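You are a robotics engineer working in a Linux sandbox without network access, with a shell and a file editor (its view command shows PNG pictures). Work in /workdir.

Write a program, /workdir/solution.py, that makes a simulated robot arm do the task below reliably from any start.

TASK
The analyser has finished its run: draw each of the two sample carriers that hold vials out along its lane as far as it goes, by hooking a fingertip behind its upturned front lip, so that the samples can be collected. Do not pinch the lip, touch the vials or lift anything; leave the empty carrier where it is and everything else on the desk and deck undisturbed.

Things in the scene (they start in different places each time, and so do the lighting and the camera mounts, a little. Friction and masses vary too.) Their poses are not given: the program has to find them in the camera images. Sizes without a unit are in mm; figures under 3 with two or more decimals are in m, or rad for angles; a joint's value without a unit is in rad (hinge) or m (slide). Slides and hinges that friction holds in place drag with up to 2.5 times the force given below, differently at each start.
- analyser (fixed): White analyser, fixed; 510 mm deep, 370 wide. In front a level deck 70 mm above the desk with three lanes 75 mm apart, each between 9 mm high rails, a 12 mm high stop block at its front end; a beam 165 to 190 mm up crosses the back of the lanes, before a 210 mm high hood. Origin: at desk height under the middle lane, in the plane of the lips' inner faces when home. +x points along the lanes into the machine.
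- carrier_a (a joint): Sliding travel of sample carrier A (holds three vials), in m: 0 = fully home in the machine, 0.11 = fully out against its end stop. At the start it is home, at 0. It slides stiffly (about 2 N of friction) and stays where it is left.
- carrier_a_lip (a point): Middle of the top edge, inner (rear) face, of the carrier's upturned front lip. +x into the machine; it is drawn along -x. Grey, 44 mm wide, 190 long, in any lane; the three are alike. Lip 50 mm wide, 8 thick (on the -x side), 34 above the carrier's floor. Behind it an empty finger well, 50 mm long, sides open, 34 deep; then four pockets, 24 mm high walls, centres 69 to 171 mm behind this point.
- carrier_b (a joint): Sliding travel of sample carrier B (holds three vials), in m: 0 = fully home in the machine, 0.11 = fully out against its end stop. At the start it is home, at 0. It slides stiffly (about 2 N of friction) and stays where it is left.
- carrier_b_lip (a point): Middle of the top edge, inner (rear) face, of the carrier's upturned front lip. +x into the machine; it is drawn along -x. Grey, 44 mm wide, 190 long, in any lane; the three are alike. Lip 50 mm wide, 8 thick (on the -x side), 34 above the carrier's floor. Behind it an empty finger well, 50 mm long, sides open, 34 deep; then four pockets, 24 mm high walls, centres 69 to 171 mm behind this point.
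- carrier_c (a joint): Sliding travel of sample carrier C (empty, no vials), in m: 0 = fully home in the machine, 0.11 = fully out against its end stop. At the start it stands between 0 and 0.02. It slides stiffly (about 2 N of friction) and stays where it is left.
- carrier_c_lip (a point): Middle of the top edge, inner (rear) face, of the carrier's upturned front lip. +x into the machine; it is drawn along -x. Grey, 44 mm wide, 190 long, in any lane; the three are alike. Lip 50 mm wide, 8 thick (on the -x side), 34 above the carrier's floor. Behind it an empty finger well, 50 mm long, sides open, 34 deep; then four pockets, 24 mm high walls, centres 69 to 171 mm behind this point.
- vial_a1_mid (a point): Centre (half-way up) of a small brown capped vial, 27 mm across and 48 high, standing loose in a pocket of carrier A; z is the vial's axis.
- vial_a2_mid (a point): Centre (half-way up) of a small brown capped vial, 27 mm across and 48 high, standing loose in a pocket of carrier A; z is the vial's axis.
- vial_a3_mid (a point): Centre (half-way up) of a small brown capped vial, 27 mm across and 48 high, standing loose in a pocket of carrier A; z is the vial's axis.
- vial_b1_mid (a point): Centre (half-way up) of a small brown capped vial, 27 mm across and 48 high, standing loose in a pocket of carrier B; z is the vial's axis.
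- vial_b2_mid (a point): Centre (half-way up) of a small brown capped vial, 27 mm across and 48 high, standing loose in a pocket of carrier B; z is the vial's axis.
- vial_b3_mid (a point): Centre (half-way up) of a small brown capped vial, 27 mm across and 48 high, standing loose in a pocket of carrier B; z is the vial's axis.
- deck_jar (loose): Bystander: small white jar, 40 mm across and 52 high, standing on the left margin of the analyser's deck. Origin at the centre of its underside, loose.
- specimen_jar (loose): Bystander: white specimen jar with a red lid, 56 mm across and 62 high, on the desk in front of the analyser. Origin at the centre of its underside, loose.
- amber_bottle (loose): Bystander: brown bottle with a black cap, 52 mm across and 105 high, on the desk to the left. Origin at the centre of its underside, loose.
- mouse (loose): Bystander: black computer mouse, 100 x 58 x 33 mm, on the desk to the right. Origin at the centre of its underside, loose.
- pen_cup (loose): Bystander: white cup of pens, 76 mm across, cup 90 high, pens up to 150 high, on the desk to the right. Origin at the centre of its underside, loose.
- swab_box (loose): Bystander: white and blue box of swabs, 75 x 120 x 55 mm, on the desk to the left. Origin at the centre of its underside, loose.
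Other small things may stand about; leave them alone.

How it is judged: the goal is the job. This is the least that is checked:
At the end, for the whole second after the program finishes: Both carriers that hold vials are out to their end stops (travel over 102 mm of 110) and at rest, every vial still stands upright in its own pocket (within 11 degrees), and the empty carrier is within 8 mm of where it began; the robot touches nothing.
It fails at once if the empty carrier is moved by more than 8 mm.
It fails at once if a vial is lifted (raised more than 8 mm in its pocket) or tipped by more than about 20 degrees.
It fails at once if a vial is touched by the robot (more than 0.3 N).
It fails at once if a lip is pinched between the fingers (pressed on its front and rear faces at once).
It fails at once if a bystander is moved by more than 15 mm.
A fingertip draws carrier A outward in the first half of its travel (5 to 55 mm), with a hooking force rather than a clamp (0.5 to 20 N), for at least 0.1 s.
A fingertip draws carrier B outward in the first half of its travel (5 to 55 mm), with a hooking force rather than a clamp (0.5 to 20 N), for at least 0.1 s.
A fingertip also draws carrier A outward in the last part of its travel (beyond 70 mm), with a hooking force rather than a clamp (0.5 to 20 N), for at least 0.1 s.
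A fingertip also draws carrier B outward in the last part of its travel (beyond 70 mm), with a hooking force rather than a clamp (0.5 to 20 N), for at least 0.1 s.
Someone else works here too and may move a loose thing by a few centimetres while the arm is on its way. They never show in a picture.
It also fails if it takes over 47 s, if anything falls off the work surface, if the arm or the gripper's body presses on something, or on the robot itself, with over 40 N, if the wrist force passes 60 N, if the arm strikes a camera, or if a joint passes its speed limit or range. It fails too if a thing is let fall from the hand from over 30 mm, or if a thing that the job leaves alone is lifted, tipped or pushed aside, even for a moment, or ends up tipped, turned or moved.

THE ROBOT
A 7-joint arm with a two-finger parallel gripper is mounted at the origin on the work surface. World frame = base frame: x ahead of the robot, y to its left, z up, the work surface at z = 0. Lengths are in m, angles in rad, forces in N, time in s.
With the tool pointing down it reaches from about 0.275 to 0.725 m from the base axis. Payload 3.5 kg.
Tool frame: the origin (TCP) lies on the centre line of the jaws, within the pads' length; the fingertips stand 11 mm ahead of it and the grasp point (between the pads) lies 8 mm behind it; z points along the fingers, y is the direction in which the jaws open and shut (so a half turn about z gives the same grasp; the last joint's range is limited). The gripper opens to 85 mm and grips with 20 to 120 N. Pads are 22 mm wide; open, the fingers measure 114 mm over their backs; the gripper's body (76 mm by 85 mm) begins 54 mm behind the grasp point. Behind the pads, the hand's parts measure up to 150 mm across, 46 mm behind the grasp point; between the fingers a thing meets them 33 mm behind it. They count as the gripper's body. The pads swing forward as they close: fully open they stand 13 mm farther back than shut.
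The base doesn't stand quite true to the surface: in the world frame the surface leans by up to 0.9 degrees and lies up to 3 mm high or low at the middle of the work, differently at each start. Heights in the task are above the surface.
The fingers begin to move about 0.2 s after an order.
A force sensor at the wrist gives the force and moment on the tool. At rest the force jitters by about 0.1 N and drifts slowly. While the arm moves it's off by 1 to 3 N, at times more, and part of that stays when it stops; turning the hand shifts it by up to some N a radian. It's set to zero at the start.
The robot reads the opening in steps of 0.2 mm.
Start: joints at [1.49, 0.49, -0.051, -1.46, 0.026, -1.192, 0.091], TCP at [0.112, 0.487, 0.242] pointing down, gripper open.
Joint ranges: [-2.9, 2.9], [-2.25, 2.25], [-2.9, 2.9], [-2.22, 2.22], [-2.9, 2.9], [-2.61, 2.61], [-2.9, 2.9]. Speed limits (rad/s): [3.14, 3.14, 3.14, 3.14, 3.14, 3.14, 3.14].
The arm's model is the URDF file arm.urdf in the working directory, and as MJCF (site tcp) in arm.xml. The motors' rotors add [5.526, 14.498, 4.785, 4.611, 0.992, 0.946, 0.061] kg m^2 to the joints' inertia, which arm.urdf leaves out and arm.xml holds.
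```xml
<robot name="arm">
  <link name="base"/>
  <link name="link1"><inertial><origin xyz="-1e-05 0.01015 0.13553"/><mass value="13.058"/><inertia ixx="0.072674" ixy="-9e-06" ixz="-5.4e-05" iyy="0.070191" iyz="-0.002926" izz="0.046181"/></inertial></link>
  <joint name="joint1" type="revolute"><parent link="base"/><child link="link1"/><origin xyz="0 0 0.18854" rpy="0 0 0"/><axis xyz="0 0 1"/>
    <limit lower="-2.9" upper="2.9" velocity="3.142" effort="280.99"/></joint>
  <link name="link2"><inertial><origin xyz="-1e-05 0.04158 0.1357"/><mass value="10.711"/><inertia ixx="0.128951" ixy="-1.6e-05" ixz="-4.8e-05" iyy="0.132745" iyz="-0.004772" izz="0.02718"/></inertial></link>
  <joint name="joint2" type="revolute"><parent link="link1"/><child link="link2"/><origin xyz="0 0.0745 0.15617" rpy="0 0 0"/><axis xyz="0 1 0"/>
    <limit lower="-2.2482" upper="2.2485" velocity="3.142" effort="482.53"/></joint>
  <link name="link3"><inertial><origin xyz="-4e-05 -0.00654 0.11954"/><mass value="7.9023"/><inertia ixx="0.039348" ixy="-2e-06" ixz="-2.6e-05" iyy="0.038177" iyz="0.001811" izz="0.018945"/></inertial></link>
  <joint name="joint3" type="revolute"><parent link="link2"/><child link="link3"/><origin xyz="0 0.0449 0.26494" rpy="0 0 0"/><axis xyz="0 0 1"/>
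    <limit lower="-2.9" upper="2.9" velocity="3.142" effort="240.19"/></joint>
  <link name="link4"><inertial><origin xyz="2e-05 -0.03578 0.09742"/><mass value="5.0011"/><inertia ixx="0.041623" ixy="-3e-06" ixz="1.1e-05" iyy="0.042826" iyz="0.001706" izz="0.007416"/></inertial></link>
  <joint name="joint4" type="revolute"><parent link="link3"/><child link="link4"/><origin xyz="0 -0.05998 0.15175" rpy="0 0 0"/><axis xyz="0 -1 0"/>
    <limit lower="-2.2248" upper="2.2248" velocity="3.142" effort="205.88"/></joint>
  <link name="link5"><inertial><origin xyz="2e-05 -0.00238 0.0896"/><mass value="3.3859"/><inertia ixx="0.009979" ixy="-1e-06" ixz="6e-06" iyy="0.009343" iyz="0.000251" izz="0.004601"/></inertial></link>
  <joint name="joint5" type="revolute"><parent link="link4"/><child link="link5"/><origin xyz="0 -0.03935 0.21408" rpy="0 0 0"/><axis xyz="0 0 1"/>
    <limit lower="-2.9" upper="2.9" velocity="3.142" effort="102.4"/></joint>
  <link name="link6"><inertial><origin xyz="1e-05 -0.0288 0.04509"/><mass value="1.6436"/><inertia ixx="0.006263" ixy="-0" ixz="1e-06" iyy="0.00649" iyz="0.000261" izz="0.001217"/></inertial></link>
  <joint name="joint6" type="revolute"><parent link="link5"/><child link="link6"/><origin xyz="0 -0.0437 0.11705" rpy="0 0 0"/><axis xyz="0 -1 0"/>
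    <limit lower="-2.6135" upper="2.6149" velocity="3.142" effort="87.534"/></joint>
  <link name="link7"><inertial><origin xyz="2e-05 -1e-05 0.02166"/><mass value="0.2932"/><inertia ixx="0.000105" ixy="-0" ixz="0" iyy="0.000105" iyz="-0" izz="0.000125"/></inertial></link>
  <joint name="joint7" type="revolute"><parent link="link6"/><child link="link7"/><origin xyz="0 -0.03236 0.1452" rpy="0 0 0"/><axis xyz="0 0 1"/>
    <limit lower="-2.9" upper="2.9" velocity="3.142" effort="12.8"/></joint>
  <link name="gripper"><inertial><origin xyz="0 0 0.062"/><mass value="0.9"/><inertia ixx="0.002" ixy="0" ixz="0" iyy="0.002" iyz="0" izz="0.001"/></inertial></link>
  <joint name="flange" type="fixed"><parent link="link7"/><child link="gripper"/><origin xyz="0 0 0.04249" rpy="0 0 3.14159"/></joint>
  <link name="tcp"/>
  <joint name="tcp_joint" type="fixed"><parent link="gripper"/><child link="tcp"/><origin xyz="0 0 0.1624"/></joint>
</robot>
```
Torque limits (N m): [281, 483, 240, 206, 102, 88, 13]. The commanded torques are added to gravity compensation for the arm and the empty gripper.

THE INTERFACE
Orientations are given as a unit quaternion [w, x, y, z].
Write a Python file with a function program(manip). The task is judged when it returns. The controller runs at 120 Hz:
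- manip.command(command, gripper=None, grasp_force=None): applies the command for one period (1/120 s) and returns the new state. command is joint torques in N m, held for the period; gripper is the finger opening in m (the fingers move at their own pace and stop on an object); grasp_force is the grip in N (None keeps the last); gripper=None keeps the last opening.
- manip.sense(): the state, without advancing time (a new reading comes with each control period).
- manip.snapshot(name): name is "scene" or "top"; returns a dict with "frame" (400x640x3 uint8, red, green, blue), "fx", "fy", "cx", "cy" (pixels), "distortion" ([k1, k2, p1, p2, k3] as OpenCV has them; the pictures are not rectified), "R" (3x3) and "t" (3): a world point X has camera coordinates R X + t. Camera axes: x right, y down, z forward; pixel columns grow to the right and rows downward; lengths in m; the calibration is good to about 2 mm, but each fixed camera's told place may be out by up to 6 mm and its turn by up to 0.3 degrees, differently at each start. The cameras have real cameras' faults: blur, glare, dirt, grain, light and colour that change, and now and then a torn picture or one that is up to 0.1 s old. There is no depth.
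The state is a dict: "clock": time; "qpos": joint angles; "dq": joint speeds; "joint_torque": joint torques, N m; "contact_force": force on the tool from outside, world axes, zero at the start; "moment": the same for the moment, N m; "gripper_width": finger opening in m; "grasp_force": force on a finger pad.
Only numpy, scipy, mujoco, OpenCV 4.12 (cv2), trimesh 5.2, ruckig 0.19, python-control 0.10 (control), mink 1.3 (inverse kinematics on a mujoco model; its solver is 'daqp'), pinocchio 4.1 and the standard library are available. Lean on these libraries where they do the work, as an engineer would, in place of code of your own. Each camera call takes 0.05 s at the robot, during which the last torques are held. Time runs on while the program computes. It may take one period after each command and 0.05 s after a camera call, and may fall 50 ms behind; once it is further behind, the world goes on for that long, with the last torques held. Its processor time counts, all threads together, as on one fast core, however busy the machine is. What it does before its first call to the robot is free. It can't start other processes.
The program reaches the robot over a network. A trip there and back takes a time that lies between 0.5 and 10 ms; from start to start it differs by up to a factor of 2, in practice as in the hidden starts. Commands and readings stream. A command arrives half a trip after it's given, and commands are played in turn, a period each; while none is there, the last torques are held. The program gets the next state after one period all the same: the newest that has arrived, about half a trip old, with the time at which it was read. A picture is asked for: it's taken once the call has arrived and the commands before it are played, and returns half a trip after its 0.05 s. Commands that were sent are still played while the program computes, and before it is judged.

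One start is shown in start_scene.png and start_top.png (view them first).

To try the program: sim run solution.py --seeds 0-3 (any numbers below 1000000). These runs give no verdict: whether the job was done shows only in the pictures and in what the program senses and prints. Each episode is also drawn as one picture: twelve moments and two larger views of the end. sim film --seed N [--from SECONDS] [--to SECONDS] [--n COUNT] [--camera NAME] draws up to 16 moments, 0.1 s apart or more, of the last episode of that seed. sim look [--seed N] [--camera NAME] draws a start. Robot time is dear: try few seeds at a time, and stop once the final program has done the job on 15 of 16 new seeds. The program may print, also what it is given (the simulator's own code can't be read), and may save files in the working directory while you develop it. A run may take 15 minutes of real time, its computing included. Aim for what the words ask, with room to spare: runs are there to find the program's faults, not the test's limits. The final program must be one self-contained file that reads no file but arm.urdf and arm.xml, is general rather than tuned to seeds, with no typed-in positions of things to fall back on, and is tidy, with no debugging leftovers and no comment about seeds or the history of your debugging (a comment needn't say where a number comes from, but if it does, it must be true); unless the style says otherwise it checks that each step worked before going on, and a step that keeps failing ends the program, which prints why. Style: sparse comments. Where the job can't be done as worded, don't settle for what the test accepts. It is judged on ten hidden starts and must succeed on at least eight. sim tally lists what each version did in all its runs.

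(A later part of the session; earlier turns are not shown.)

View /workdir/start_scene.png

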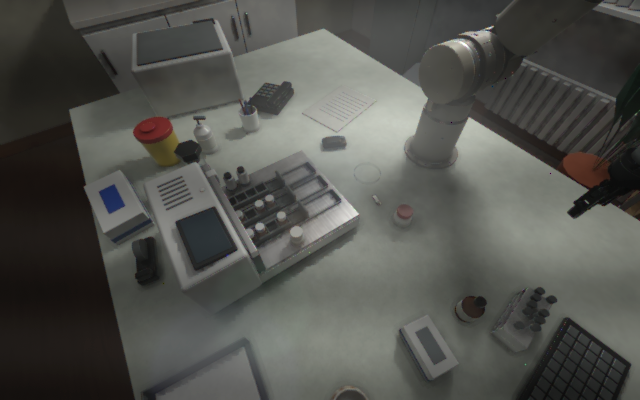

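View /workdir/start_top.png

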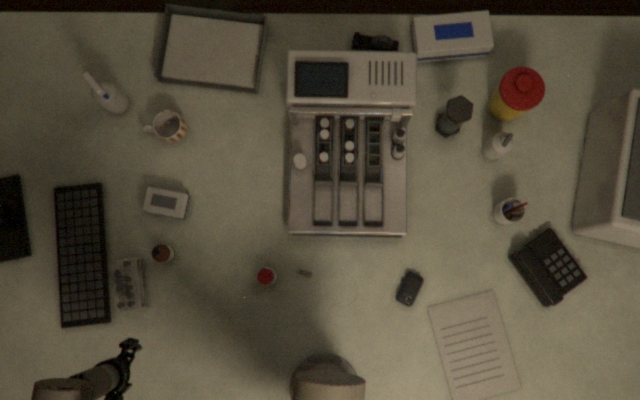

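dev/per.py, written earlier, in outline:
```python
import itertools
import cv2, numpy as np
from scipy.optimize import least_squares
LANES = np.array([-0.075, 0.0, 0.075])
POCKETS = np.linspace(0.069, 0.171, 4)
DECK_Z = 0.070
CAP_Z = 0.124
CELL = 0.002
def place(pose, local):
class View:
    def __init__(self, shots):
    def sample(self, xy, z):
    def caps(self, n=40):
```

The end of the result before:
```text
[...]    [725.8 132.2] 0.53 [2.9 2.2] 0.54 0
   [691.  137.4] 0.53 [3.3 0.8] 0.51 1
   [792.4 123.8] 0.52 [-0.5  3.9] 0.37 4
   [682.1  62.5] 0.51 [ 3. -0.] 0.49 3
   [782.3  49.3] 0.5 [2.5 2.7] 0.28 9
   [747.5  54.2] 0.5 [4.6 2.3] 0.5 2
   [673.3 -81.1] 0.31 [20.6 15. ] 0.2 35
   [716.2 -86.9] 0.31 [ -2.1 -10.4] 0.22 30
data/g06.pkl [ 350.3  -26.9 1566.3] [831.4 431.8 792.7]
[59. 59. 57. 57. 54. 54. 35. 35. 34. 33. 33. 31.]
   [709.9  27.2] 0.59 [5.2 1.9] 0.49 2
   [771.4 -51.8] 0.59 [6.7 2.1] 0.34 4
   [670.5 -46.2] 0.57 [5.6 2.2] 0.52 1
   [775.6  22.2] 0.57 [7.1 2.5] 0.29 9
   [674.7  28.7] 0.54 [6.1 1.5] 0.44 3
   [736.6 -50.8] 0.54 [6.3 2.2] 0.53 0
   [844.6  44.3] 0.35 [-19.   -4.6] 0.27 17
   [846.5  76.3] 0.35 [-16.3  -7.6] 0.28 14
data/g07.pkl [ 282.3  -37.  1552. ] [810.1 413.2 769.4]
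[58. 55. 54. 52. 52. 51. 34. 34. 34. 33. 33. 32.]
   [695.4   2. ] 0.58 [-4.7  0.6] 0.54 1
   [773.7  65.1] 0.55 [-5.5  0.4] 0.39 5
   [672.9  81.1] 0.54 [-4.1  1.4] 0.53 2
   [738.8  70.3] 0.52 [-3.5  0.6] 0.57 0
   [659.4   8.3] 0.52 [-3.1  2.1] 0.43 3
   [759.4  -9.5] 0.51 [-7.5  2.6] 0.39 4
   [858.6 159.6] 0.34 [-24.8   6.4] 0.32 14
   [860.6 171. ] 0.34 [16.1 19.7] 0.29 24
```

```bash
cd /workdir; cat > dev/t2.py <<'E'
import sys;sys.path.insert(0,'dev')
from per import *
import pickle,glob
np.set_printoptions(precision=1,suppress=True,linewidth=200)
empty=[1,2,0,2,1,0,0,2]
acc={}
for f,e in zip(sorted(glob.glob('data/g*.pkl')),empty):
    d=pickle.load(open(f,'rb'));T=View(d['top']);S=View(d['scene'])
    p=T.caps()[0][:6];q=S.caps()[0]
    best=None
    sl=np.array([s for i,s in enumerate(SLOTS) if i//4!=e])
    for yaw in np.arange(-.5,.5,.02):
      for s in sl:
        pose=np.r_[p[0]-place(np.r_[0,0,yaw],s),yaw]
        D=np.linalg.norm(place(pose,sl)[None]-p[:,None],axis=2)
        c=D.min(1).sum()
        if best is None or c<best[0]:best=(c,D.argmin(1))
    L=sl[best[1]];pose=fit(L,p);print(pose*[1e3,1e3,57.3],sorted(best[1]),np.abs(place(pose,L)-p).max()*1e3, np.linalg.norm(place(pose,[[.022,y] for y in LANES]),axis=1)*1e3)
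    qq=q[np.linalg.norm(q[None]-p[:,None],axis=2).argmin(1)];k=L[:,0]<.15
    ps=pose.copy();ps[:2]+=(qq-p)[k].mean(0)
    g=np.stack(np.meshgrid(np.arange(.35,-.2,-.001),np.arange(.22,-.22,-.001),indexing='ij'),-1)
    for n,V,P in(('t',T,pose),('s',S,ps)):
        for z in(.076,.11):
            im=V.sample(place(P,g),z);acc.setdefault((n,z),[]).append(im/np.median(im))
o=np.hstack([np.clip(np.mean(v,0)*140,0,255) for v in acc.values()]).astype('u1')
for k in range(4):
  for x in range(0,551,50):cv2.line(o,(440*k,x),(440*k+15,x),255)
cv2.imwrite('pics/mean.png',o)
m=np.mean(acc['t',.076],0)
for x in range(-160,70,4):print(x,(m[350-x,[145,220,295]]*100).round())
E
python3 dev/t2.py
```

View /workdir/pics/mean.png

```text
[610.6 -54.7 -16.9] [np.int64(0), np.int64(1), np.int64(3), np.int64(4), np.int64(6), np.int64(7)] 1.0109893937274572 [624.2 634.6 653.5]
[595.2 118.5  15.5] [np.int64(0), np.int64(2), np.int64(3), np.int64(4), np.int64(5), np.int64(7)] 1.4218602166000682 [638.5 628.9 628. ]
[594.5 -47.8 -14.2] [np.int64(0), np.int64(1), np.int64(3), np.int64(4), np.int64(6), np.int64(7)] 0.8601838596223876 [610.6 618.2 634.6]
[616.5   2.9 -14.7] [np.int64(0), np.int64(1), np.int64(3), np.int64(4), np.int64(6), np.int64(7)] 1.6056351062707641 [623.3 637.8 660.6]
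[576.8 -68.1   2.9] [np.int64(0), np.int64(2), np.int64(3), np.int64(4), np.int64(5), np.int64(7)] 0.7194099413726507 [619.1 602.5 595.1]
[612.9  72.1  -7.7] [np.int64(0), np.int64(2), np.int64(3), np.int64(4), np.int64(5), np.int64(7)] 1.192991389599829 [624.7 638.5 660.5]
[600.9 -41.4  -3.8] [np.int64(0), np.int64(2), np.int64(3), np.int64(4), np.int64(5), np.int64(7)] 1.2950767766030102 [629.1 624.3 628.6]
[604.6  93.2  -9.6] [np.int64(0), np.int64(1), np.int64(3), np.int64(4), np.int64(6), np.int64(7)] 1.8634369020735786 [613.9 632.6 659.4]
-160 [77. 80. 89.]
-156 [56. 58. 69.]
-152 [69. 73. 84.]
-148 [ 94. 100. 111.]
-144 [ 92.  98. 112.]
-140 [ 85.  91. 100.]
-136 [80. 85. 94.]
-132 [68. 70. 77.]
-128 [47. 47. 50.]
-124 [34. 26. 30.]
-120 [35. 29. 31.]
-116 [56. 54. 54.]
-112 [76. 75. 80.]
-108 [89. 88. 94.]
-104 [ 92.  95. 104.]
-100 [ 95. 101. 110.]
-96 [ 99. 104. 115.]
-92 [100. 108. 117.]
-88 [100. 109. 119.]
-84 [101. 109. 120.]
-80 [101. 110. 121.]
-76 [101. 111. 121.]
-72 [101. 111. 122.]
-68 [102. 111. 122.]
-64 [104. 112. 123.]
-60 [104. 112. 124.]
-56 [105. 113. 123.]
-52 [106. 113. 123.]
-48 [105. 112. 122.]
-44 [105. 111. 122.]
-40 [104. 111. 119.]
-36 [102. 110. 117.]
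-32 [ 99. 107. 114.]
-28 [ 95. 104. 109.]
-24 [ 90.  99. 104.]
-20 [ 86.  96. 101.]
-16 [82. 89. 97.]
-12 [79. 80. 89.]
-8 [77. 76. 81.]
-4 [79. 78. 78.]
0 [72. 79. 73.]
4 [62. 69. 67.]
8 [48. 51. 52.]
12 [43. 43. 45.]
16 [43. 43. 48.]
20 [46. 45. 49.]
24 [48. 48. 51.]
28 [51. 49. 53.]
32 [53. 50. 51.]
36 [52. 52. 51.]
40 [50. 52. 52.]
44 [49. 48. 49.]
48 [49. 46. 48.]
52 [51. 50. 47.]
56 [50. 55. 50.]
60 [42. 48. 46.]
64 [53. 61. 58.]
68 [ 82. 105.  97.]
```

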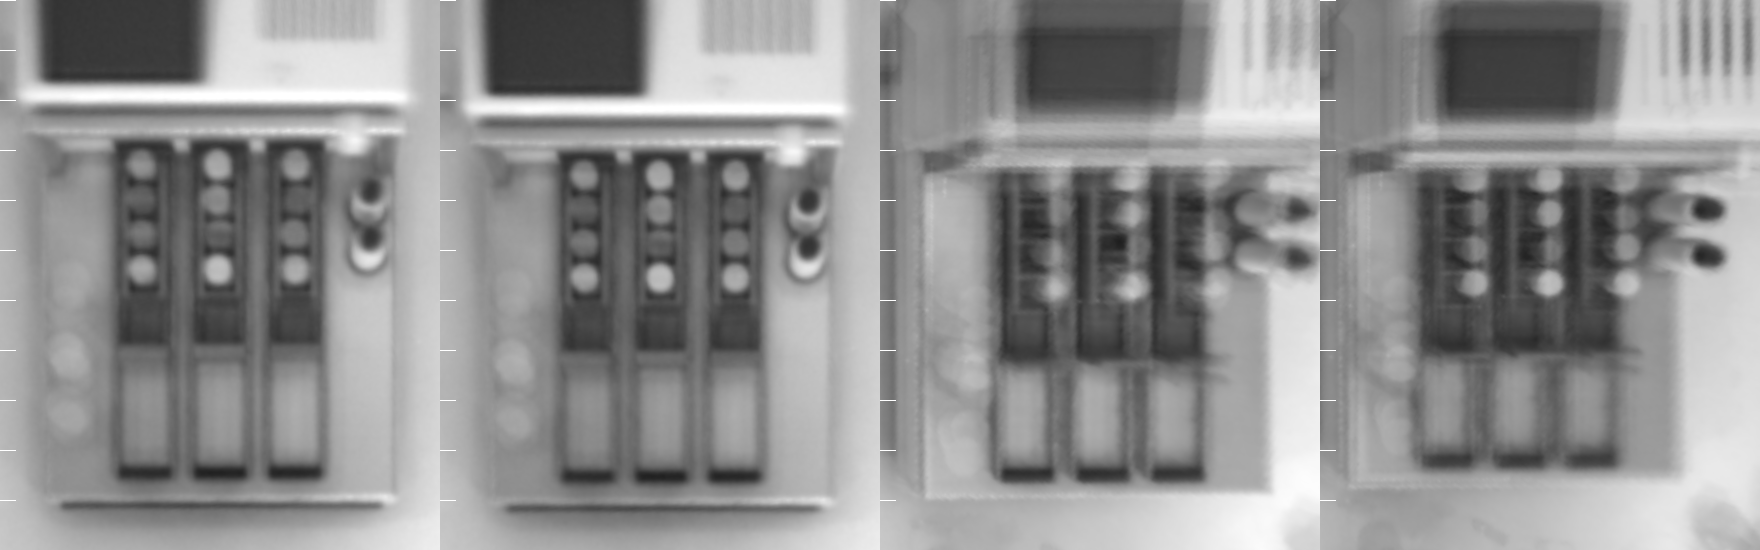

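```bash
cd /workdir; cat > solution.py <<'E'
"""Draws the two loaded sample carriers out of the analyser with the shut fingertips."""
import itertools
from collections import deque

import cv2
import mink
import mujoco
import numpy as np
import ruckig

DT = 1 / 120
TIME_LIMIT = 47.0
TIP_AHEAD = 0.011
HALF_PAD = 0.011

# Analyser frame: x along the lanes into the machine, 0 at the lips' inner faces when home.
LANES = np.array([-0.075, 0.0, 0.075])
POCKETS = np.linspace(0.069, 0.171, 4)
SLOTS = np.array([[x, y] for y in LANES for x in POCKETS])
TRAVEL = 0.110
OUT = 0.105
STOP_BLOCK_X = -0.123
STOP_BLOCK_Z = 0.080
LIP_Z = 0.110
CAP_Z = 0.124

# Fingertip targets.
WELL_X = 0.022
HOOK_Z = LIP_Z - 0.017
HOVER_Z = CAP_Z + 0.040
TRANSIT_Z = 0.230
POSE_DOUBT = 0.014

CELL = 0.002
CAP_MATCH = 0.005


class StepFailed(Exception):
    pass


def place(pose, local):
    """World xy of analyser-frame xy, for pose = (x, y, yaw)."""
    c, s = np.cos(pose[2]), np.sin(pose[2])
    return np.asarray(local) @ np.array([[c, s], [-s, c]]) + pose[:2]


def fit_pose(local, world):
    a, b = local - local.mean(0), world - world.mean(0)
    yaw = np.arctan2(np.sum(a[:, 0] * b[:, 1] - a[:, 1] * b[:, 0]), np.sum(a * b))
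    return np.r_[world.mean(0) - place(np.r_[0, 0, yaw], local.mean(0)), yaw]


def nearest(points, targets):
    gaps = np.linalg.norm(points[:, None] - targets[None], axis=2)
    return gaps.argmin(1), gaps.min(1)


class View:
    """The median of several pictures from one camera, and the white caps seen in it."""

    def __init__(self, shots):
        self.camera = shots[0]
        greys = [cv2.cvtColor(s["frame"], cv2.COLOR_RGB2GRAY) for s in shots]
        self.grey = np.sort(greys, axis=0)[len(greys) // 2].astype(np.float32)
        self.caps, self.strength = self.find_caps()

    def sample(self, xy, z):
        """Brightness at a 2-D array of world points at height z."""
        cam = self.camera
        p = xy @ cam["R"][:, :2].T + z * cam["R"][:, 2] + cam["t"]
        u, v = p[..., 0] / p[..., 2], p[..., 1] / p[..., 2]
        k1, k2, p1, p2, k3 = cam["distortion"]
        r2 = u * u + v * v
        radial = 1 + r2 * (k1 + r2 * (k2 + r2 * k3))
        col = cam["fx"] * (u * radial + 2 * p1 * u * v + p2 * (r2 + 2 * u * u)) + cam["cx"]
        row = cam["fy"] * (v * radial + 2 * p2 * u * v + p1 * (r2 + 2 * v * v)) + cam["cy"]
        return cv2.remap(self.grey, col.astype(np.float32), row.astype(np.float32),
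                         cv2.INTER_LINEAR, borderMode=cv2.BORDER_REPLICATE)

    def find_caps(self, count=24):
        """Bright cap-sized discs on a darker ground, anywhere ahead of the robot, best first."""
        axes = np.arange(0.2, 1.0, CELL), np.arange(-0.5, 0.5, CELL)
        grid = np.stack(np.meshgrid(*axes, indexing="ij"), -1)
        plan = self.sample(grid, CAP_Z)
        radius = np.hypot(*np.mgrid[-10:11, -10:11]) * CELL
        disc, ring = (cv2.filter2D(plan, -1, mask / mask.sum())
                      for mask in (radius < 0.0125, (radius > 0.0155) & (radius < 0.020)))
        score = cv2.GaussianBlur((disc - ring) / (disc + 10), (0, 0), 0.8)
        peaks = (score == cv2.dilate(score, np.ones((9, 9)))) & (score > 0.15)
        cells = np.argwhere(peaks[1:-1, 1:-1]) + 1
        i, j = cells[np.argsort(-score[tuple(cells.T)])[:count]].T
        if len(i) < 3:
            raise StepFailed("no vial caps can be seen")
        before = np.stack([score[i - 1, j], score[i, j - 1]], -1)
        after = np.stack([score[i + 1, j], score[i, j + 1]], -1)
        shift = 0.5 * (before - after) / (before + after - 2 * score[i, j][:, None] - 1e-9)
        return grid[i, j] + shift * CELL, score[i, j]

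    def cap_scores(self, points):
        index, gap = nearest(points, self.caps)
        return np.where(gap < CAP_MATCH, self.strength[index], 0.0), self.caps[index]

    def stop_contrast(self, pose):
        """How much darker the three stop blocks are than the deck before and behind them."""
        local = [[[STOP_BLOCK_X + dx, y + dy] for y in LANES for dy in (-0.015, 0, 0.015)]
                 for dx in (-0.016, 0, 0.016)]
        front, block, back = self.sample(place(pose, local), STOP_BLOCK_Z)
        deck = np.minimum(front, back)
        return np.mean((deck - block) / (deck + block + 10)) * 2


def match_lanes(top):
    """Analyser pose in the top view, and the indices of the SLOTS that hold a vial."""
    best_score, best = 0.0, None
    for near, far in itertools.permutations(top.caps, 2):
        step = far - near
        yaw = np.arctan2(step[1], step[0])
        if abs(yaw) > 1.0 or np.hypot(*step) > 0.11:
            continue
        for a, b in itertools.combinations(POCKETS, 2):
            if b - a < 0.05 or abs(np.hypot(*step) - (b - a)) > CAP_MATCH:
                continue
            for y in LANES:
                pose = np.r_[near - place(np.r_[0, 0, yaw], [a, y]), yaw]
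                for _ in range(2):
                    scores, caps = top.cap_scores(place(pose, SLOTS))
                    if np.count_nonzero(scores) < 3:
                        break
                    pose = fit_pose(SLOTS[scores > 0], caps[scores > 0])
                else:
                    scores = scores.reshape(3, 4)
                    scores[range(3), scores.argmin(1)] = 0
                    scores[scores.sum(1).argmin()] = 0
                    total = scores.sum() + 2 * top.stop_contrast(pose)
                    if total > best_score:
                        best_score, best = total, (np.flatnonzero(scores), caps)
    if best is None or len(best[0]) < 5:
        raise StepFailed("two loaded carriers cannot be made out")
    filled, caps = best
    pose = fit_pose(SLOTS[filled], caps[filled])
    if top.stop_contrast(pose) < 0.15:
        raise StepFailed("the lanes' stop blocks are not where the vials put them")
    return pose, filled


def match_shift(view, points, shifts):
    """The measured xy shift, near one of those offered, that lays the points on caps."""
    shift = max(shifts, key=lambda s: view.cap_scores(points + s)[0].sum(), default=np.zeros(2))
    scores, caps = view.cap_scores(points + shift)
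    if np.count_nonzero(scores) < max(2, len(points) // 2):
        raise StepFailed("the vial caps do not match their pattern")
    return np.average(caps - points, axis=0, weights=scores ** 4)


class Analyser:
    def __init__(self, top, scene):
        self.top_pose, self.filled = match_lanes(top)
        self.loaded = sorted(set(self.filled // len(POCKETS)))
        caps = place(self.top_pose, SLOTS[self.filled])
        shifts = [s for s in (scene.caps[:, None] - caps).reshape(-1, 2) if np.hypot(*s) < 0.028]
        # The cameras' mounting errors are independent and of like size: split the difference.
        self.pose = self.top_pose + np.r_[match_shift(scene, caps, shifts) / 2, 0]
        self.outward = -np.array([np.cos(self.pose[2]), np.sin(self.pose[2]), 0])

    def point(self, x, lane, z):
        return np.r_[place(self.pose, [x, LANES[lane]]), z]

    def travel(self, top, lane):
        caps = place(self.top_pose, SLOTS[self.filled[self.filled // len(POCKETS) == lane]])
        shifts = np.outer(np.arange(0, TRAVEL + 0.005, 0.002), self.outward[:2])
        return match_shift(top, caps, shifts) @ self.outward[:2]


class Arm:
    """Moves the shut fingertips along straight lines, tool down, by computed-torque control."""

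    KP, KD, KI = 500.0, 38.0, 2000.0
    GAIN_SCALE = np.array([1, 1, 1, 1, 1, 1, 1.5])
    INTEGRAL_LIMIT = np.array([15, 15, 10, 10, 5, 5, 2.0])

    def __init__(self, manip):
        self.manip = manip
        self.model = mujoco.MjModel.from_xml_path("arm.xml")
        self.model.opt.gravity[:] = 0
        self.data = mujoco.MjData(self.model)
        self.inertia = np.zeros((7, 7))
        self.ik = mink.Configuration(self.model)
        self.tool_task = mink.FrameTask("tcp", "site", position_cost=1.0, orientation_cost=0.3)
        self.posture_task = mink.PostureTask(self.model, cost=[0, 0, 0.002, 0, 0, 0, 0])
        self.limits = [mink.ConfigurationLimit(self.model)]

        self.state = manip.sense()
        self.q = np.array(self.state["qpos"])
        self.dq = np.zeros(7)
        self.integral = np.zeros(7)
        self.forces = deque([np.zeros(3)], maxlen=4)
        self.opening = None
        self.ik.update(self.q)
        self.posture_task.set_target(self.q)
        start = self.ik.get_transform_frame_to_world("tcp", "site")
        axes = start.rotation().as_matrix()
        self.tip = start.translation() + TIP_AHEAD * axes[:, 2]
        self.yaw = np.arctan2(axes[1, 0], axes[0, 0])
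        self.lean = (self.down(self.yaw).inverse() @ start.rotation()).log()

    @staticmethod
    def down(yaw):
        return mink.SO3.from_z_radians(yaw) @ mink.SO3.from_x_radians(np.pi)

    @property
    def force(self):
        return np.mean(self.forces, axis=0)

    def step(self, q):
        dq = (q - self.q) / DT
        ddq = (dq - self.dq) / DT
        self.q, self.dq = q, dq
        self.data.qpos[:], self.data.qvel[:] = self.state["qpos"], dq
        mujoco.mj_forward(self.model, self.data)
        mujoco.mj_fullM(self.model, self.inertia, self.data.qM)
        error = q - self.state["qpos"]
        self.integral = np.clip(self.integral + self.inertia @ error * self.KI * DT,
                                -self.INTEGRAL_LIMIT, self.INTEGRAL_LIMIT)
        feedback = self.GAIN_SCALE * (self.KP * error + self.KD * (dq - self.state["dq"]))
        torque = self.inertia @ (ddq + feedback) + self.data.qfrc_bias + self.integral
        self.state = self.manip.command(torque, gripper=self.opening, grasp_force=20)
        self.forces.append(self.state["contact_force"])

    def hold(self, seconds):
        for _ in range(round(seconds / DT)):
            self.step(self.q)

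    def solve(self, tip, yaw, lean):
        rotation = self.down(yaw) @ mink.SO3.exp(lean)
        tcp = tip - TIP_AHEAD * rotation.as_matrix()[:, 2]
        self.tool_task.set_target(mink.SE3.from_rotation_and_translation(rotation, tcp))
        for _ in range(2):
            velocity = mink.solve_ik(self.ik, [self.tool_task, self.posture_task], DT, "daqp",
                                     damping=1e-4, limits=self.limits)
            self.ik.integrate_inplace(velocity, DT)
        if np.linalg.norm(self.tool_task.compute_error(self.ik)[:3]) > 0.003:
            raise StepFailed("the target is out of reach")
        return self.ik.q

    def move(self, goal, speed, yaw=None, accel=0.8, stop_when=None):
        """Straight move; returns False if stop_when() cut it short."""
        tip0, yaw0, lean0 = self.tip, self.yaw, self.lean
        turn = 0.0 if yaw is None else yaw - yaw0
        length = max(np.linalg.norm(goal - tip0), 0.25 * abs(turn), 1e-4)
        planner, plan, now = ruckig.Ruckig(1, DT), ruckig.InputParameter(1), ruckig.OutputParameter(1)
        plan.current_position, plan.target_position = [0.0], [length]
        plan.max_velocity, plan.max_acceleration, plan.max_jerk = [speed], [accel], [8 * accel]
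        result, stopped = ruckig.Result.Working, False
        while result == ruckig.Result.Working:
            result = planner.update(plan, now)
            now.pass_to_input(plan)
            share = now.new_position[0] / length
            self.tip, self.yaw = tip0 + share * (goal - tip0), yaw0 + share * turn
            self.lean = (1 - share) * lean0
            self.step(self.solve(self.tip, self.yaw, self.lean))
            if not stopped and stop_when is not None and stop_when():
                stopped = True
                plan.control_interface = ruckig.ControlInterface.Velocity
                plan.max_acceleration, plan.max_jerk = [2.0], [100.0]
        return not stopped

    def travel_to(self, goal, speed, yaw=None):
        """A move through free space."""
        rest = self.force
        if not self.move(goal, speed, yaw, stop_when=lambda: np.linalg.norm(self.force - rest) > 18):
            raise StepFailed("the hand met something on its way")

    def look(self, name, count=5):
        shots = []
        for _ in range(count):
            self.hold(0.04)
            self.rest()
            shots.append(self.manip.snapshot(name))
        return View(shots)

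    def rest(self):
        """Leaves only the steady torque on, for the time in which no commands are sent."""
        self.state = self.manip.command(self.integral)


def enter_well(arm, analyser, lane, travel):
    """Lowers the fingertips behind the lip, aiming further back if they land on it."""
    for x in WELL_X - travel + np.array([0, 0.006]):
        arm.travel_to(analyser.point(x, lane, HOVER_Z), 0.25)
        arm.travel_to(analyser.point(x, lane, CAP_Z + 0.006), 0.12)
        arm.hold(0.25)
        rest = arm.force
        if arm.move(analyser.point(x, lane, HOOK_Z), 0.025, accel=0.3,
                    stop_when=lambda: np.linalg.norm(arm.force - rest) > 5):
            return
        arm.move(analyser.point(x, lane, HOVER_Z), 0.1)
    raise StepFailed("the fingertips cannot get into the finger well")


def draw(arm, analyser, lane):
    """Pulls until the end stop is felt, then backs off the lip and rises clear."""
    arm.hold(0.25)
    rest = arm.force
    pulls = []

    def blocked():
        pulls.append((rest - arm.force) @ analyser.outward)
        return pulls[-1] > 12

    def at_stop():
        return blocked() or pulls[-1] > drag + 5

    def along(travel):
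        return analyser.point(HALF_PAD - travel, lane, HOOK_Z)

    free = arm.move(along(TRAVEL - POSE_DOUBT), 0.035, accel=0.2, stop_when=blocked)
    drag = max(np.median(pulls[-120:]), 2.0)
    if free:
        free = arm.move(along(TRAVEL + POSE_DOUBT), 0.010, accel=0.2, stop_when=at_stop)
    short_by = (along(TRAVEL) - arm.tip) @ analyser.outward
    arm.move(arm.tip - 0.010 * analyser.outward, 0.04, accel=0.3)
    arm.travel_to(np.r_[arm.tip[:2], HOVER_Z], 0.12)
    return not free and short_by < POSE_DOUBT + 0.002


def find_analyser(arm):
    for tries_left in (2, 1, 0):
        try:
            return Analyser(arm.look("top"), arm.look("scene"))
        except StepFailed:
            if not tries_left:
                raise


def measure_travels(arm, analyser):
    for tries_left in (2, 1, 0):
        try:
            top = arm.look("top")
            return {lane: analyser.travel(top, lane) for lane in analyser.loaded}
        except StepFailed:
            if not tries_left:
                raise


def draw_carriers(arm):
    park, park_yaw = arm.tip, arm.yaw
    arm.opening = 0.0
    analyser = find_analyser(arm)
    if arm.state["gripper_width"] > 0.004:
        arm.hold(1.0)
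    if arm.state["gripper_width"] > 0.004:
        raise StepFailed("the fingers do not shut")

    # The jaws lie across the lane; of the two ways round, take the one that turns joint 7 least.
    bearing = np.arctan2(analyser.pose[1], analyser.pose[0]) - np.arctan2(park[1], park[0])
    yaw = analyser.pose[2] + np.pi * np.round((park_yaw + bearing - analyser.pose[2]) / np.pi)

    to_draw = dict.fromkeys(analyser.loaded, 0.0)
    for _ in range(3):
        if arm.state["clock"] > TIME_LIMIT - 7 - 10 * len(to_draw):
            raise StepFailed("there is no time for another try")
        arm.travel_to(analyser.point(-0.05, min(to_draw), TRANSIT_Z), 0.45, yaw)
        for lane, travel in to_draw.items():
            enter_well(arm, analyser, lane, travel)
            if not draw(arm, analyser, lane):
                print(f"Lane {lane}: the end stop was not felt where it should be.")
                break
        arm.travel_to(np.r_[arm.tip[:2], TRANSIT_Z], 0.25)
        arm.travel_to(park, 0.45, park_yaw)
        arm.hold(0.2)
        travels = measure_travels(arm, analyser)
        print("Seen out by:", ", ".join(f"lane {k} {1000 * t:.0f} mm" for k, t in travels.items()))
        to_draw = {lane: travel for lane, travel in travels.items() if travel < OUT}
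        if not to_draw:
            return
    raise StepFailed("a carrier does not come out to its stop")


def program(manip):
    arm = Arm(manip)
    try:
        draw_carriers(arm)
        print("Both loaded carriers are out.")
    except StepFailed as reason:
        print(f"Stopped: {reason}.")
    arm.hold(0.3)
    arm.rest()
E
cat > dev/t3.py <<'E'
import sys,time;sys.path.insert(0,'.')
from solution import *
import pickle,glob
np.set_printoptions(precision=1,suppress=True,linewidth=200)
for f in sorted(glob.glob('data/g*.pkl')):
    d=pickle.load(open(f,'rb'));t=time.process_time();T=View(d['top']);S=View(d['scene']);t1=time.process_time()
    A=Analyser(T,S);print(A.top_pose*[1e3,1e3,57.3],A.pose*[1e3,1e3,57.3],A.filled,round(T.stop_contrast(A.top_pose),2),[round(A.travel(T,l)*1e3,1) for l in A.loaded],t1-t,time.process_time()-t1)
# offline dry run of the motion on the bare arm model
class M:
    def __init__(s):
        s.m=mujoco.MjModel.from_xml_path('arm.xml');s.m.opt.gravity[:]=0;s.m.opt.timestep=DT/4;s.d=mujoco.MjData(s.m);s.d.qpos[:]=[1.49,.498,-.049,-1.466,.026,-1.192,.091];s.u=np.zeros(7);s.log=[]
    def sense(s):return dict(clock=s.d.time,qpos=s.d.qpos.copy(),dq=s.d.qvel.copy(),contact_force=np.zeros(3),gripper_width=0)
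    def command(s,u,**k):
        s.d.qfrc_applied[:]=s.u;s.u=u;mujoco.mj_step(s.m,s.d,4);s.log.append(np.r_[s.d.qpos,s.d.qvel,u]);return s.sense()
    def snapshot(s,n):return d[n][0]
m=M();t=time.process_time();program(m);L=np.array(m.log);print(m.d.time,(time.process_time()-t)/len(L))
np.set_printoptions(precision=2);print(L.min(0),L.max(0),sep='\n')
E
python3 dev/t3.py
```

```text
[610.6 -54.7 -16.9] [605.4 -57.7 -16.9] [ 0  1  3  8 10 11] 0.66 [np.float64(-0.1), np.float64(-0.0)] 0.533966111 0.05966781199999982
[595.2 118.5  15.5] [599.8 116.6  15.5] [0 2 3 4 5 7] 0.68 [np.float64(0.1), np.float64(-0.2)] 0.49705283999999983 0.053690802000000204
[594.5 -47.8 -14.2] [590.3 -44.4 -14.2] [ 4  5  7  8 10 11] 1.16 [np.float64(0.2), np.float64(-0.2)] 0.48301938600000005 0.03701476700000006
[616.5   2.9 -14.7] [618.3   2.6 -14.7] [0 1 3 4 6 7] 1.15 [np.float64(-0.2), np.float64(0.2)] 0.41429348899999985 0.043255713000000195
[576.8 -68.1   2.9] [577.3 -64.5   2.9] [ 0  2  3  8  9 11] 0.95 [np.float64(-0.1), np.float64(-0.0)] 0.49558519400000023 0.03596097399999998
[612.9  72.1  -7.7] [614.5  72.9  -7.7] [ 4  6  7  8  9 11] 0.82 [np.float64(0.1), np.float64(-0.1)] 0.46134949999999986 0.048072535000000194
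[600.9 -41.4  -3.8] [603.9 -40.4  -3.8] [ 4  6  7  8  9 11] 1.11 [np.float64(0.1), np.float64(-0.2)] 0.49128254000000027 0.051670091000000085
[604.6  93.2  -9.6] [602.5  93.7  -9.6] [0 1 3 4 6 7] 1.02 [np.float64(-0.3), np.float64(-0.1)] 0.4606249269999996 0.02802301699999976
Traceback (most recent call last):
  File "/workdir/dev/t3.py", line 16, in <module>
    m=M();t=time.process_time();program(m);L=np.array(m.log);print(m.d.time,(time.process_time()-t)/len(L))
                                ~~~~~~~^^^
  File "/workdir/solution.py", line 383, in program
    draw_carriers(arm)
    ~~~~~~~~~~~~~^^^^^
  File "/workdir/solution.py", line 349, in draw_carriers
    analyser = find_analyser(arm)
  File "/workdir/solution.py", line 330, in find_analyser
    return Analyser(arm.look("top"), arm.look("scene"))
                    ~~~~~~~~^^^^^^^
  File "/workdir/solution.py", line 277, in look
    self.hold(0.04)
    ~~~~~~~~~^^^^^^
  File "/workdir/solution.py", line 232, in hold
    self.step(self.q)
    ~~~~~~~~~^^^^^^^^
  File "/workdir/solution.py", line 221, in step
    mujoco.mj_fullM(self.model, self.inertia, self.data.qM)
    ~~~~~~~~~~~~~~~^^^^^^^^^^^^^^^^^^^^^^^^^^^^^^^^^^^^^^^^
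TypeError: mj_fullM(): incompatible function arguments. The following argument types are supported:
    1. (m: mujoco._structs.MjModel, d: mujoco._structs.MjData, dst: typing.Annotated[numpy.typing.NDArray[numpy.float64], "[m, n]", "flags.writeable", "flags.c_contiguous"]) -> None

Invoked with: <mujoco._structs.MjModel object at 0x7fc187953ef0>, array([[0., 0., 0., 0., 0., 0., 0.],
       [0., 0., 0., 0., 0., 0., 0.],
       [0., 0., 0., 0., 0., 0., 0.],
       [0., 0., 0., 0., 0., 0., 0.],
       [0., 0., 0., 0., 0., 0., 0.],
       [0., 0., 0., 0., 0., 0., 0.],
       [0., 0., 0., 0., 0., 0., 0.]]), array([ 8.1, 18.8, -0.5,  5.8,  0.6,  1.2,  5.5,  0. , -0.8,  0. ,  1.1, -0.1,  0.1,  0.1,  0.2,  1. , -0. ,  0.1,  0.1,  0. ,  0. ,  0.1, -0. ,  0. , -0. , -0. ,  0. , -0. ])
```

```bash
cd /workdir; sed -i 's/mujoco.mj_fullM(self.model, self.inertia, self.data.qM)/mujoco.mj_fullM(self.model, self.data, self.inertia)/' solution.py
python3 - <<'E'
s=open('solution.py').read()
s=s.replace('''p = xy @ cam["R"][:, :2].T + z * cam["R"][:, 2] + cam["t"]
        u, v = p[..., 0] / p[..., 2], p[..., 1] / p[..., 2]''','''px, py, pz = (r[0] * xy[..., 0] + r[1] * xy[..., 1] + r[2] * z + t
                      for r, t in zip(cam["R"], cam["t"]))
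        u, v = px / pz, py / pz''')
s=s.replace("np.sort(greys, axis=0)[len(greys) // 2]","np.median(greys, axis=0)")
s=s.replace("def program(manip):\n","def program(manip):\n    cv2.setNumThreads(1)\n")
open('solution.py','w').write(s)
E
sed -i 's/^import pickle,glob/import pickle,glob;cv2.setNumThreads(1)/' dev/t3.py; python3 dev/t3.py
```

```text
[610.6 -54.7 -16.9] [605.4 -57.7 -16.9] [ 0  1  3  8 10 11] 0.66 [np.float64(-0.1), np.float64(-0.0)] 0.3158027910000001 0.023452052999999973
[595.2 118.5  15.5] [599.8 116.6  15.5] [0 2 3 4 5 7] 0.68 [np.float64(0.1), np.float64(-0.2)] 0.27200620099999995 0.02307185700000014
[594.5 -47.8 -14.2] [590.3 -44.4 -14.2] [ 4  5  7  8 10 11] 1.16 [np.float64(0.2), np.float64(-0.2)] 0.286106878 0.01942704500000003
[616.5   2.9 -14.7] [618.3   2.6 -14.7] [0 1 3 4 6 7] 1.15 [np.float64(-0.2), np.float64(0.2)] 0.2968283829999998 0.023345674000000205
[576.8 -68.1   2.9] [577.3 -64.5   2.9] [ 0  2  3  8  9 11] 0.95 [np.float64(-0.1), np.float64(-0.0)] 0.2900013160000001 0.018580762999999667
[612.9  72.1  -7.7] [614.5  72.9  -7.7] [ 4  6  7  8  9 11] 0.82 [np.float64(0.1), np.float64(-0.1)] 0.2965859080000004 0.02134574599999972
[600.9 -41.4  -3.8] [603.9 -40.4  -3.8] [ 4  6  7  8  9 11] 1.11 [np.float64(0.1), np.float64(-0.2)] 0.2939470530000001 0.019820903999999917
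[604.6  93.2  -9.6] [602.5  93.7  -9.6] [0 1 3 4 6 7] 1.02 [np.float64(-0.3), np.float64(-0.1)] 0.27366652199999963 0.01612162000000028
Lane 0: the end stop was not felt where it should be.
Seen out by: lane 0 -0 mm, lane 1 -0 mm
Lane 0: the end stop was not felt where it should be.
Seen out by: lane 0 -0 mm, lane 1 -0 mm
Stopped: there is no time for another try.
33.90000000001025 0.0007100056831366764
[   0.13    0.24   -0.14   -1.83   -0.02   -1.25    0.09   -1.15   -0.41   -0.24   -0.59   -0.06   -0.5    -0.29  -96.14 -123.88 -110.29  -43.23  -11.99   -2.27   -0.68]
[  1.49   0.89   0.06  -1.1    0.05  -0.8    0.34   1.04   0.52   0.14   0.7    0.12   0.28   0.26  94.39 122.85 114.11  43.15  11.65   2.32   0.69]
```

```bash
cd /workdir; mkdir -p logs; cat > dev/wrap.py <<'E'

import pickle, os
_program = program
class _P:
    def __init__(s, m): s.m=m; s.log=[]; s.shots=[]; s.arm=None
    def sense(s): return s.m.sense()
    def snapshot(s, n):
        r=s.m.snapshot(n); s.shots.append((n,r)); return r
    def command(s, u, **k):
        r=s.m.command(u, **k); a=s.arm
        s.log.append(np.r_[r['clock'],r['qpos'],a.q,u,r['contact_force'],a.tip,r['gripper_width']]); return r
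_ai=Arm.__init__
def _ai2(self, m): m.arm=self; _ai(self,m)
Arm.__init__=_ai2
_an=[]; _ni=Analyser.__init__
def _ni2(self,t,s): _ni(self,t,s); _an.append((self.pose,self.top_pose,self.filled)); print(self.pose,self.top_pose,self.filled)
Analyser.__init__=_ni2
def program(manip):
    p=_P(manip)
    try: _program(p)
    finally:
        k=len(os.listdir('/workdir/logs')); print('log',k)
        pickle.dump(dict(log=np.array(p.log),shots=p.shots,an=_an),open('/workdir/logs/%03d.pkl'%k,'wb'))
E
cat > dev/plot.py <<'E'
import sys,pickle,numpy as np,mujoco,cv2
m=mujoco.MjModel.from_xml_path('arm.xml');d=mujoco.MjData(m)
def load(k):
    D=pickle.load(open('logs/%03d.pkl'%k,'rb'));L=D['log'];pose=D['an'][-1][0]
    c,s=np.cos(pose[2]),np.sin(pose[2]);R=np.array([[c,-s,0],[s,c,0],[0,0,1]]);o=np.r_[pose[:2],0]
    tip=[]
    for q in L[:,1:8]:
        d.qpos[:]=q;mujoco.mj_kinematics(m,d);tip.append(d.site_xpos[0]+.011*d.site_xmat[0].reshape(3,3)[:,2])
    return L,(np.array(tip)-o)@R*1e3,(L[:,25:28]-o)@R*1e3,L[:,22:25]@R
def panel(t,Y,name,lim=None):
    W,H=1700,250;im=np.full((H,W,3),255,'u1');lo,hi=lim or (Y.min(),Y.max())
    for v in np.linspace(lo,hi,7):
        y=int((hi-v)/(hi-lo)*(H-20))+10;cv2.line(im,(0,y),(W,y),(220,)*3);cv2.putText(im,'%.1f'%v,(0,y+4),0,.4,(0,0,0))
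    X=(t-t[0])/(t[-1]-t[0])*(W-60)+50
    for s in range(int(t[0])+1,int(t[-1])+1):
        x=int(np.interp(s,t,X));cv2.line(im,(x,0),(x,H),(230,)*3);cv2.putText(im,str(s),(x,H-2),0,.4,(0,0,0))
    for y,c in zip(Y.T,[(0,0,255),(0,160,0),(255,0,0),(0,160,200),(200,0,200),(200,200,0),(0,0,0)]):
        cv2.polylines(im,[np.c_[X,(hi-y)/(hi-lo)*(H-20)+10].astype('i4')],False,c)
    cv2.putText(im,name,(70,20),0,.6,(0,0,0));return im
if __name__=='__main__':
    L,tip,ref,F=load(int(sys.argv[1]));t=L[:,0]
    cv2.imwrite('pics/plot.png',np.vstack([panel(t,tip,'tip',(-120,240)),panel(t,tip-ref,'err',(-3,3)),panel(t,F,'F',(-15,15)),panel(t,L[:,15:22],'tau')]))
E
cat solution.py dev/wrap.py > dev/logged.py; time sim run dev/logged.py --seeds 0-0; python3 dev/plot.py 0; ls pics
```

View /workdir/pics/plot.png

```text
seed 0: ran (28.51 s)
  peaks (forces smoothed over 0.04 s; joint_speed as a share of its limit): {'wrist_N': 10.44, 'joint_speed': 0.41}
  printed:
    [ 0.6054172  -0.05768183 -0.29432888] [ 0.61058825 -0.05471075 -0.29432888] [ 0  1  3  8 10 11]
    Seen out by: lane 0 110 mm, lane 2 110 mm
    Both loaded carriers are out.
    log 0
seed 0 drawn, picture: /workdir/pics/film_9_0.png
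1 run
film_9_0.png
look_1.png
mean.png
o_scene.png
o_top.png
plot.png

real	1m30.932s
user	0m0.074s
sys	0m0.024s
```

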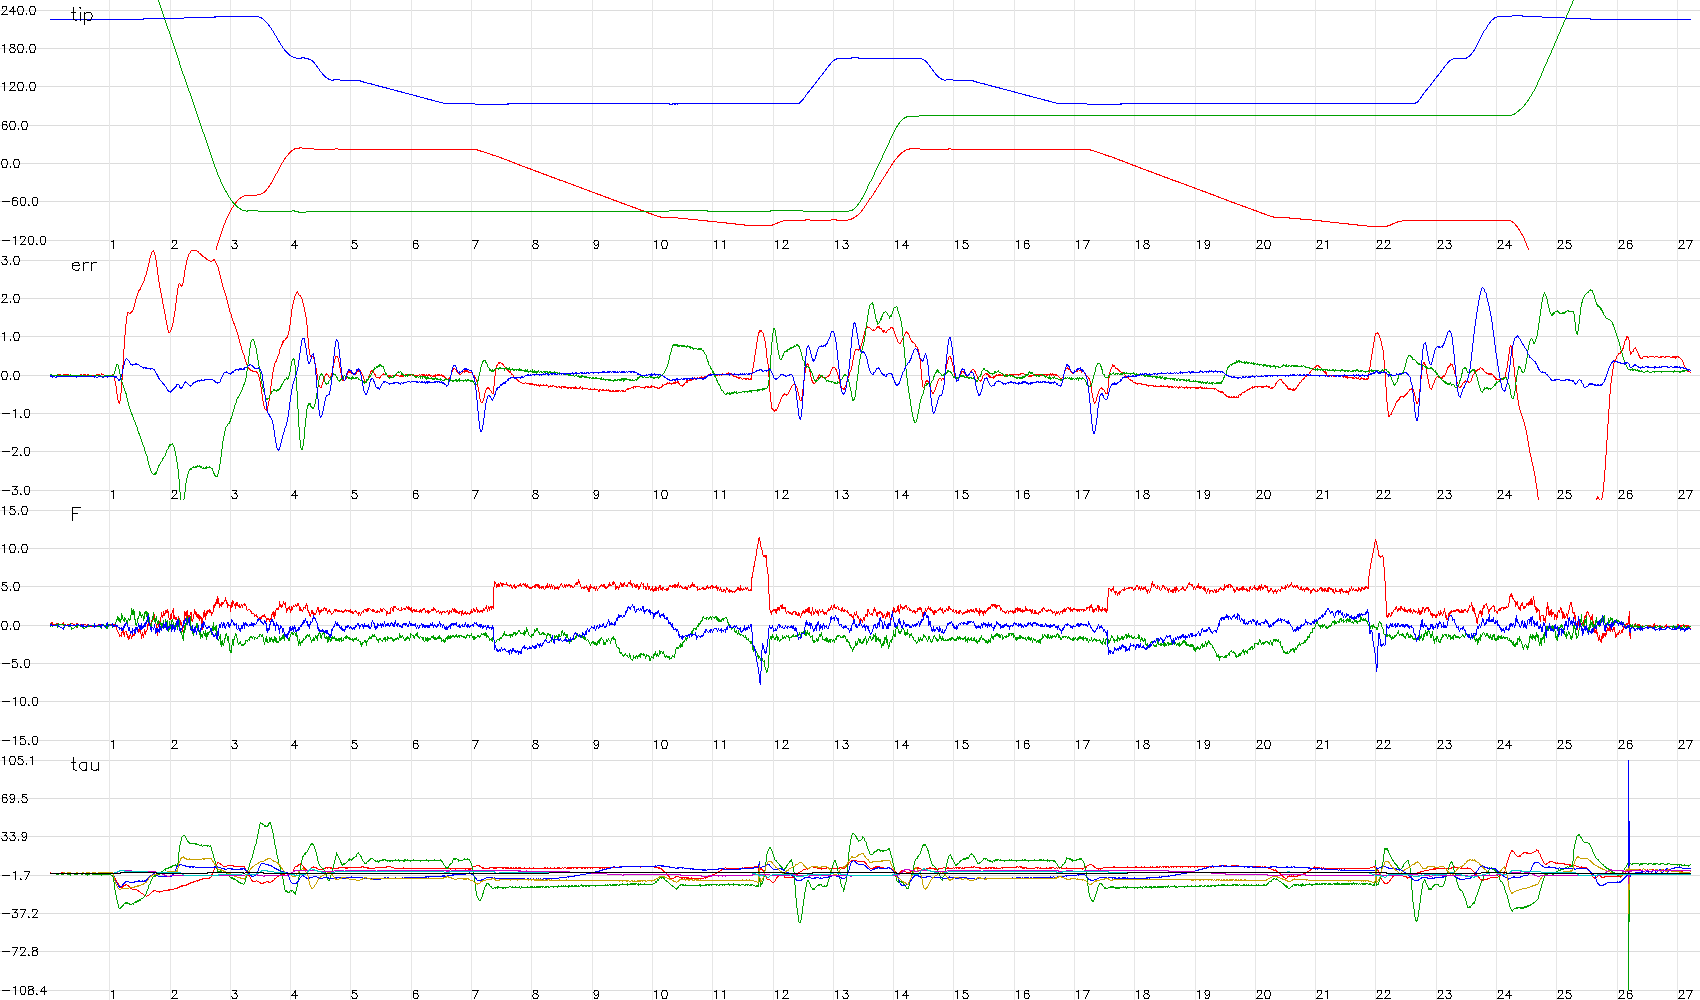

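View /workdir/pics/film_9_0.png

```bash
cd /workdir; sim film --help; sim film --seed 0 --from 6.6 --to 12 --n 4
```

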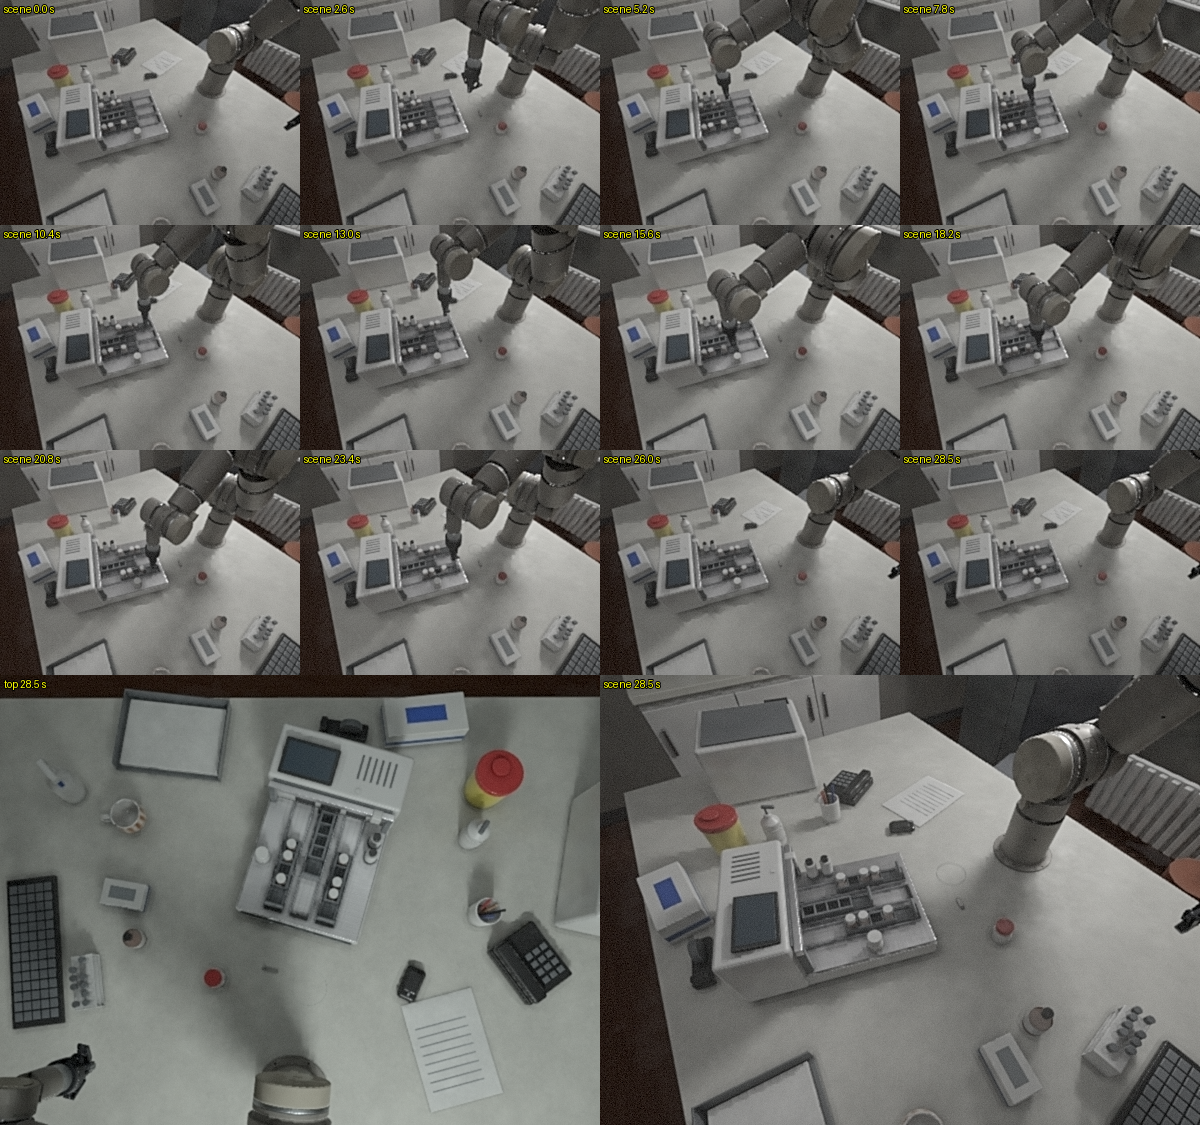

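```text
usage: sim film [-h] [--seed SEED] [--from START] [--to STOP] [--n N]
                [--camera CAMERA]

options:
  -h, --help       show this help message and exit
  --seed SEED
  --from START
  --to STOP
  --n N
  --camera CAMERA
picture: /workdir/pics/part_0_0.png
```

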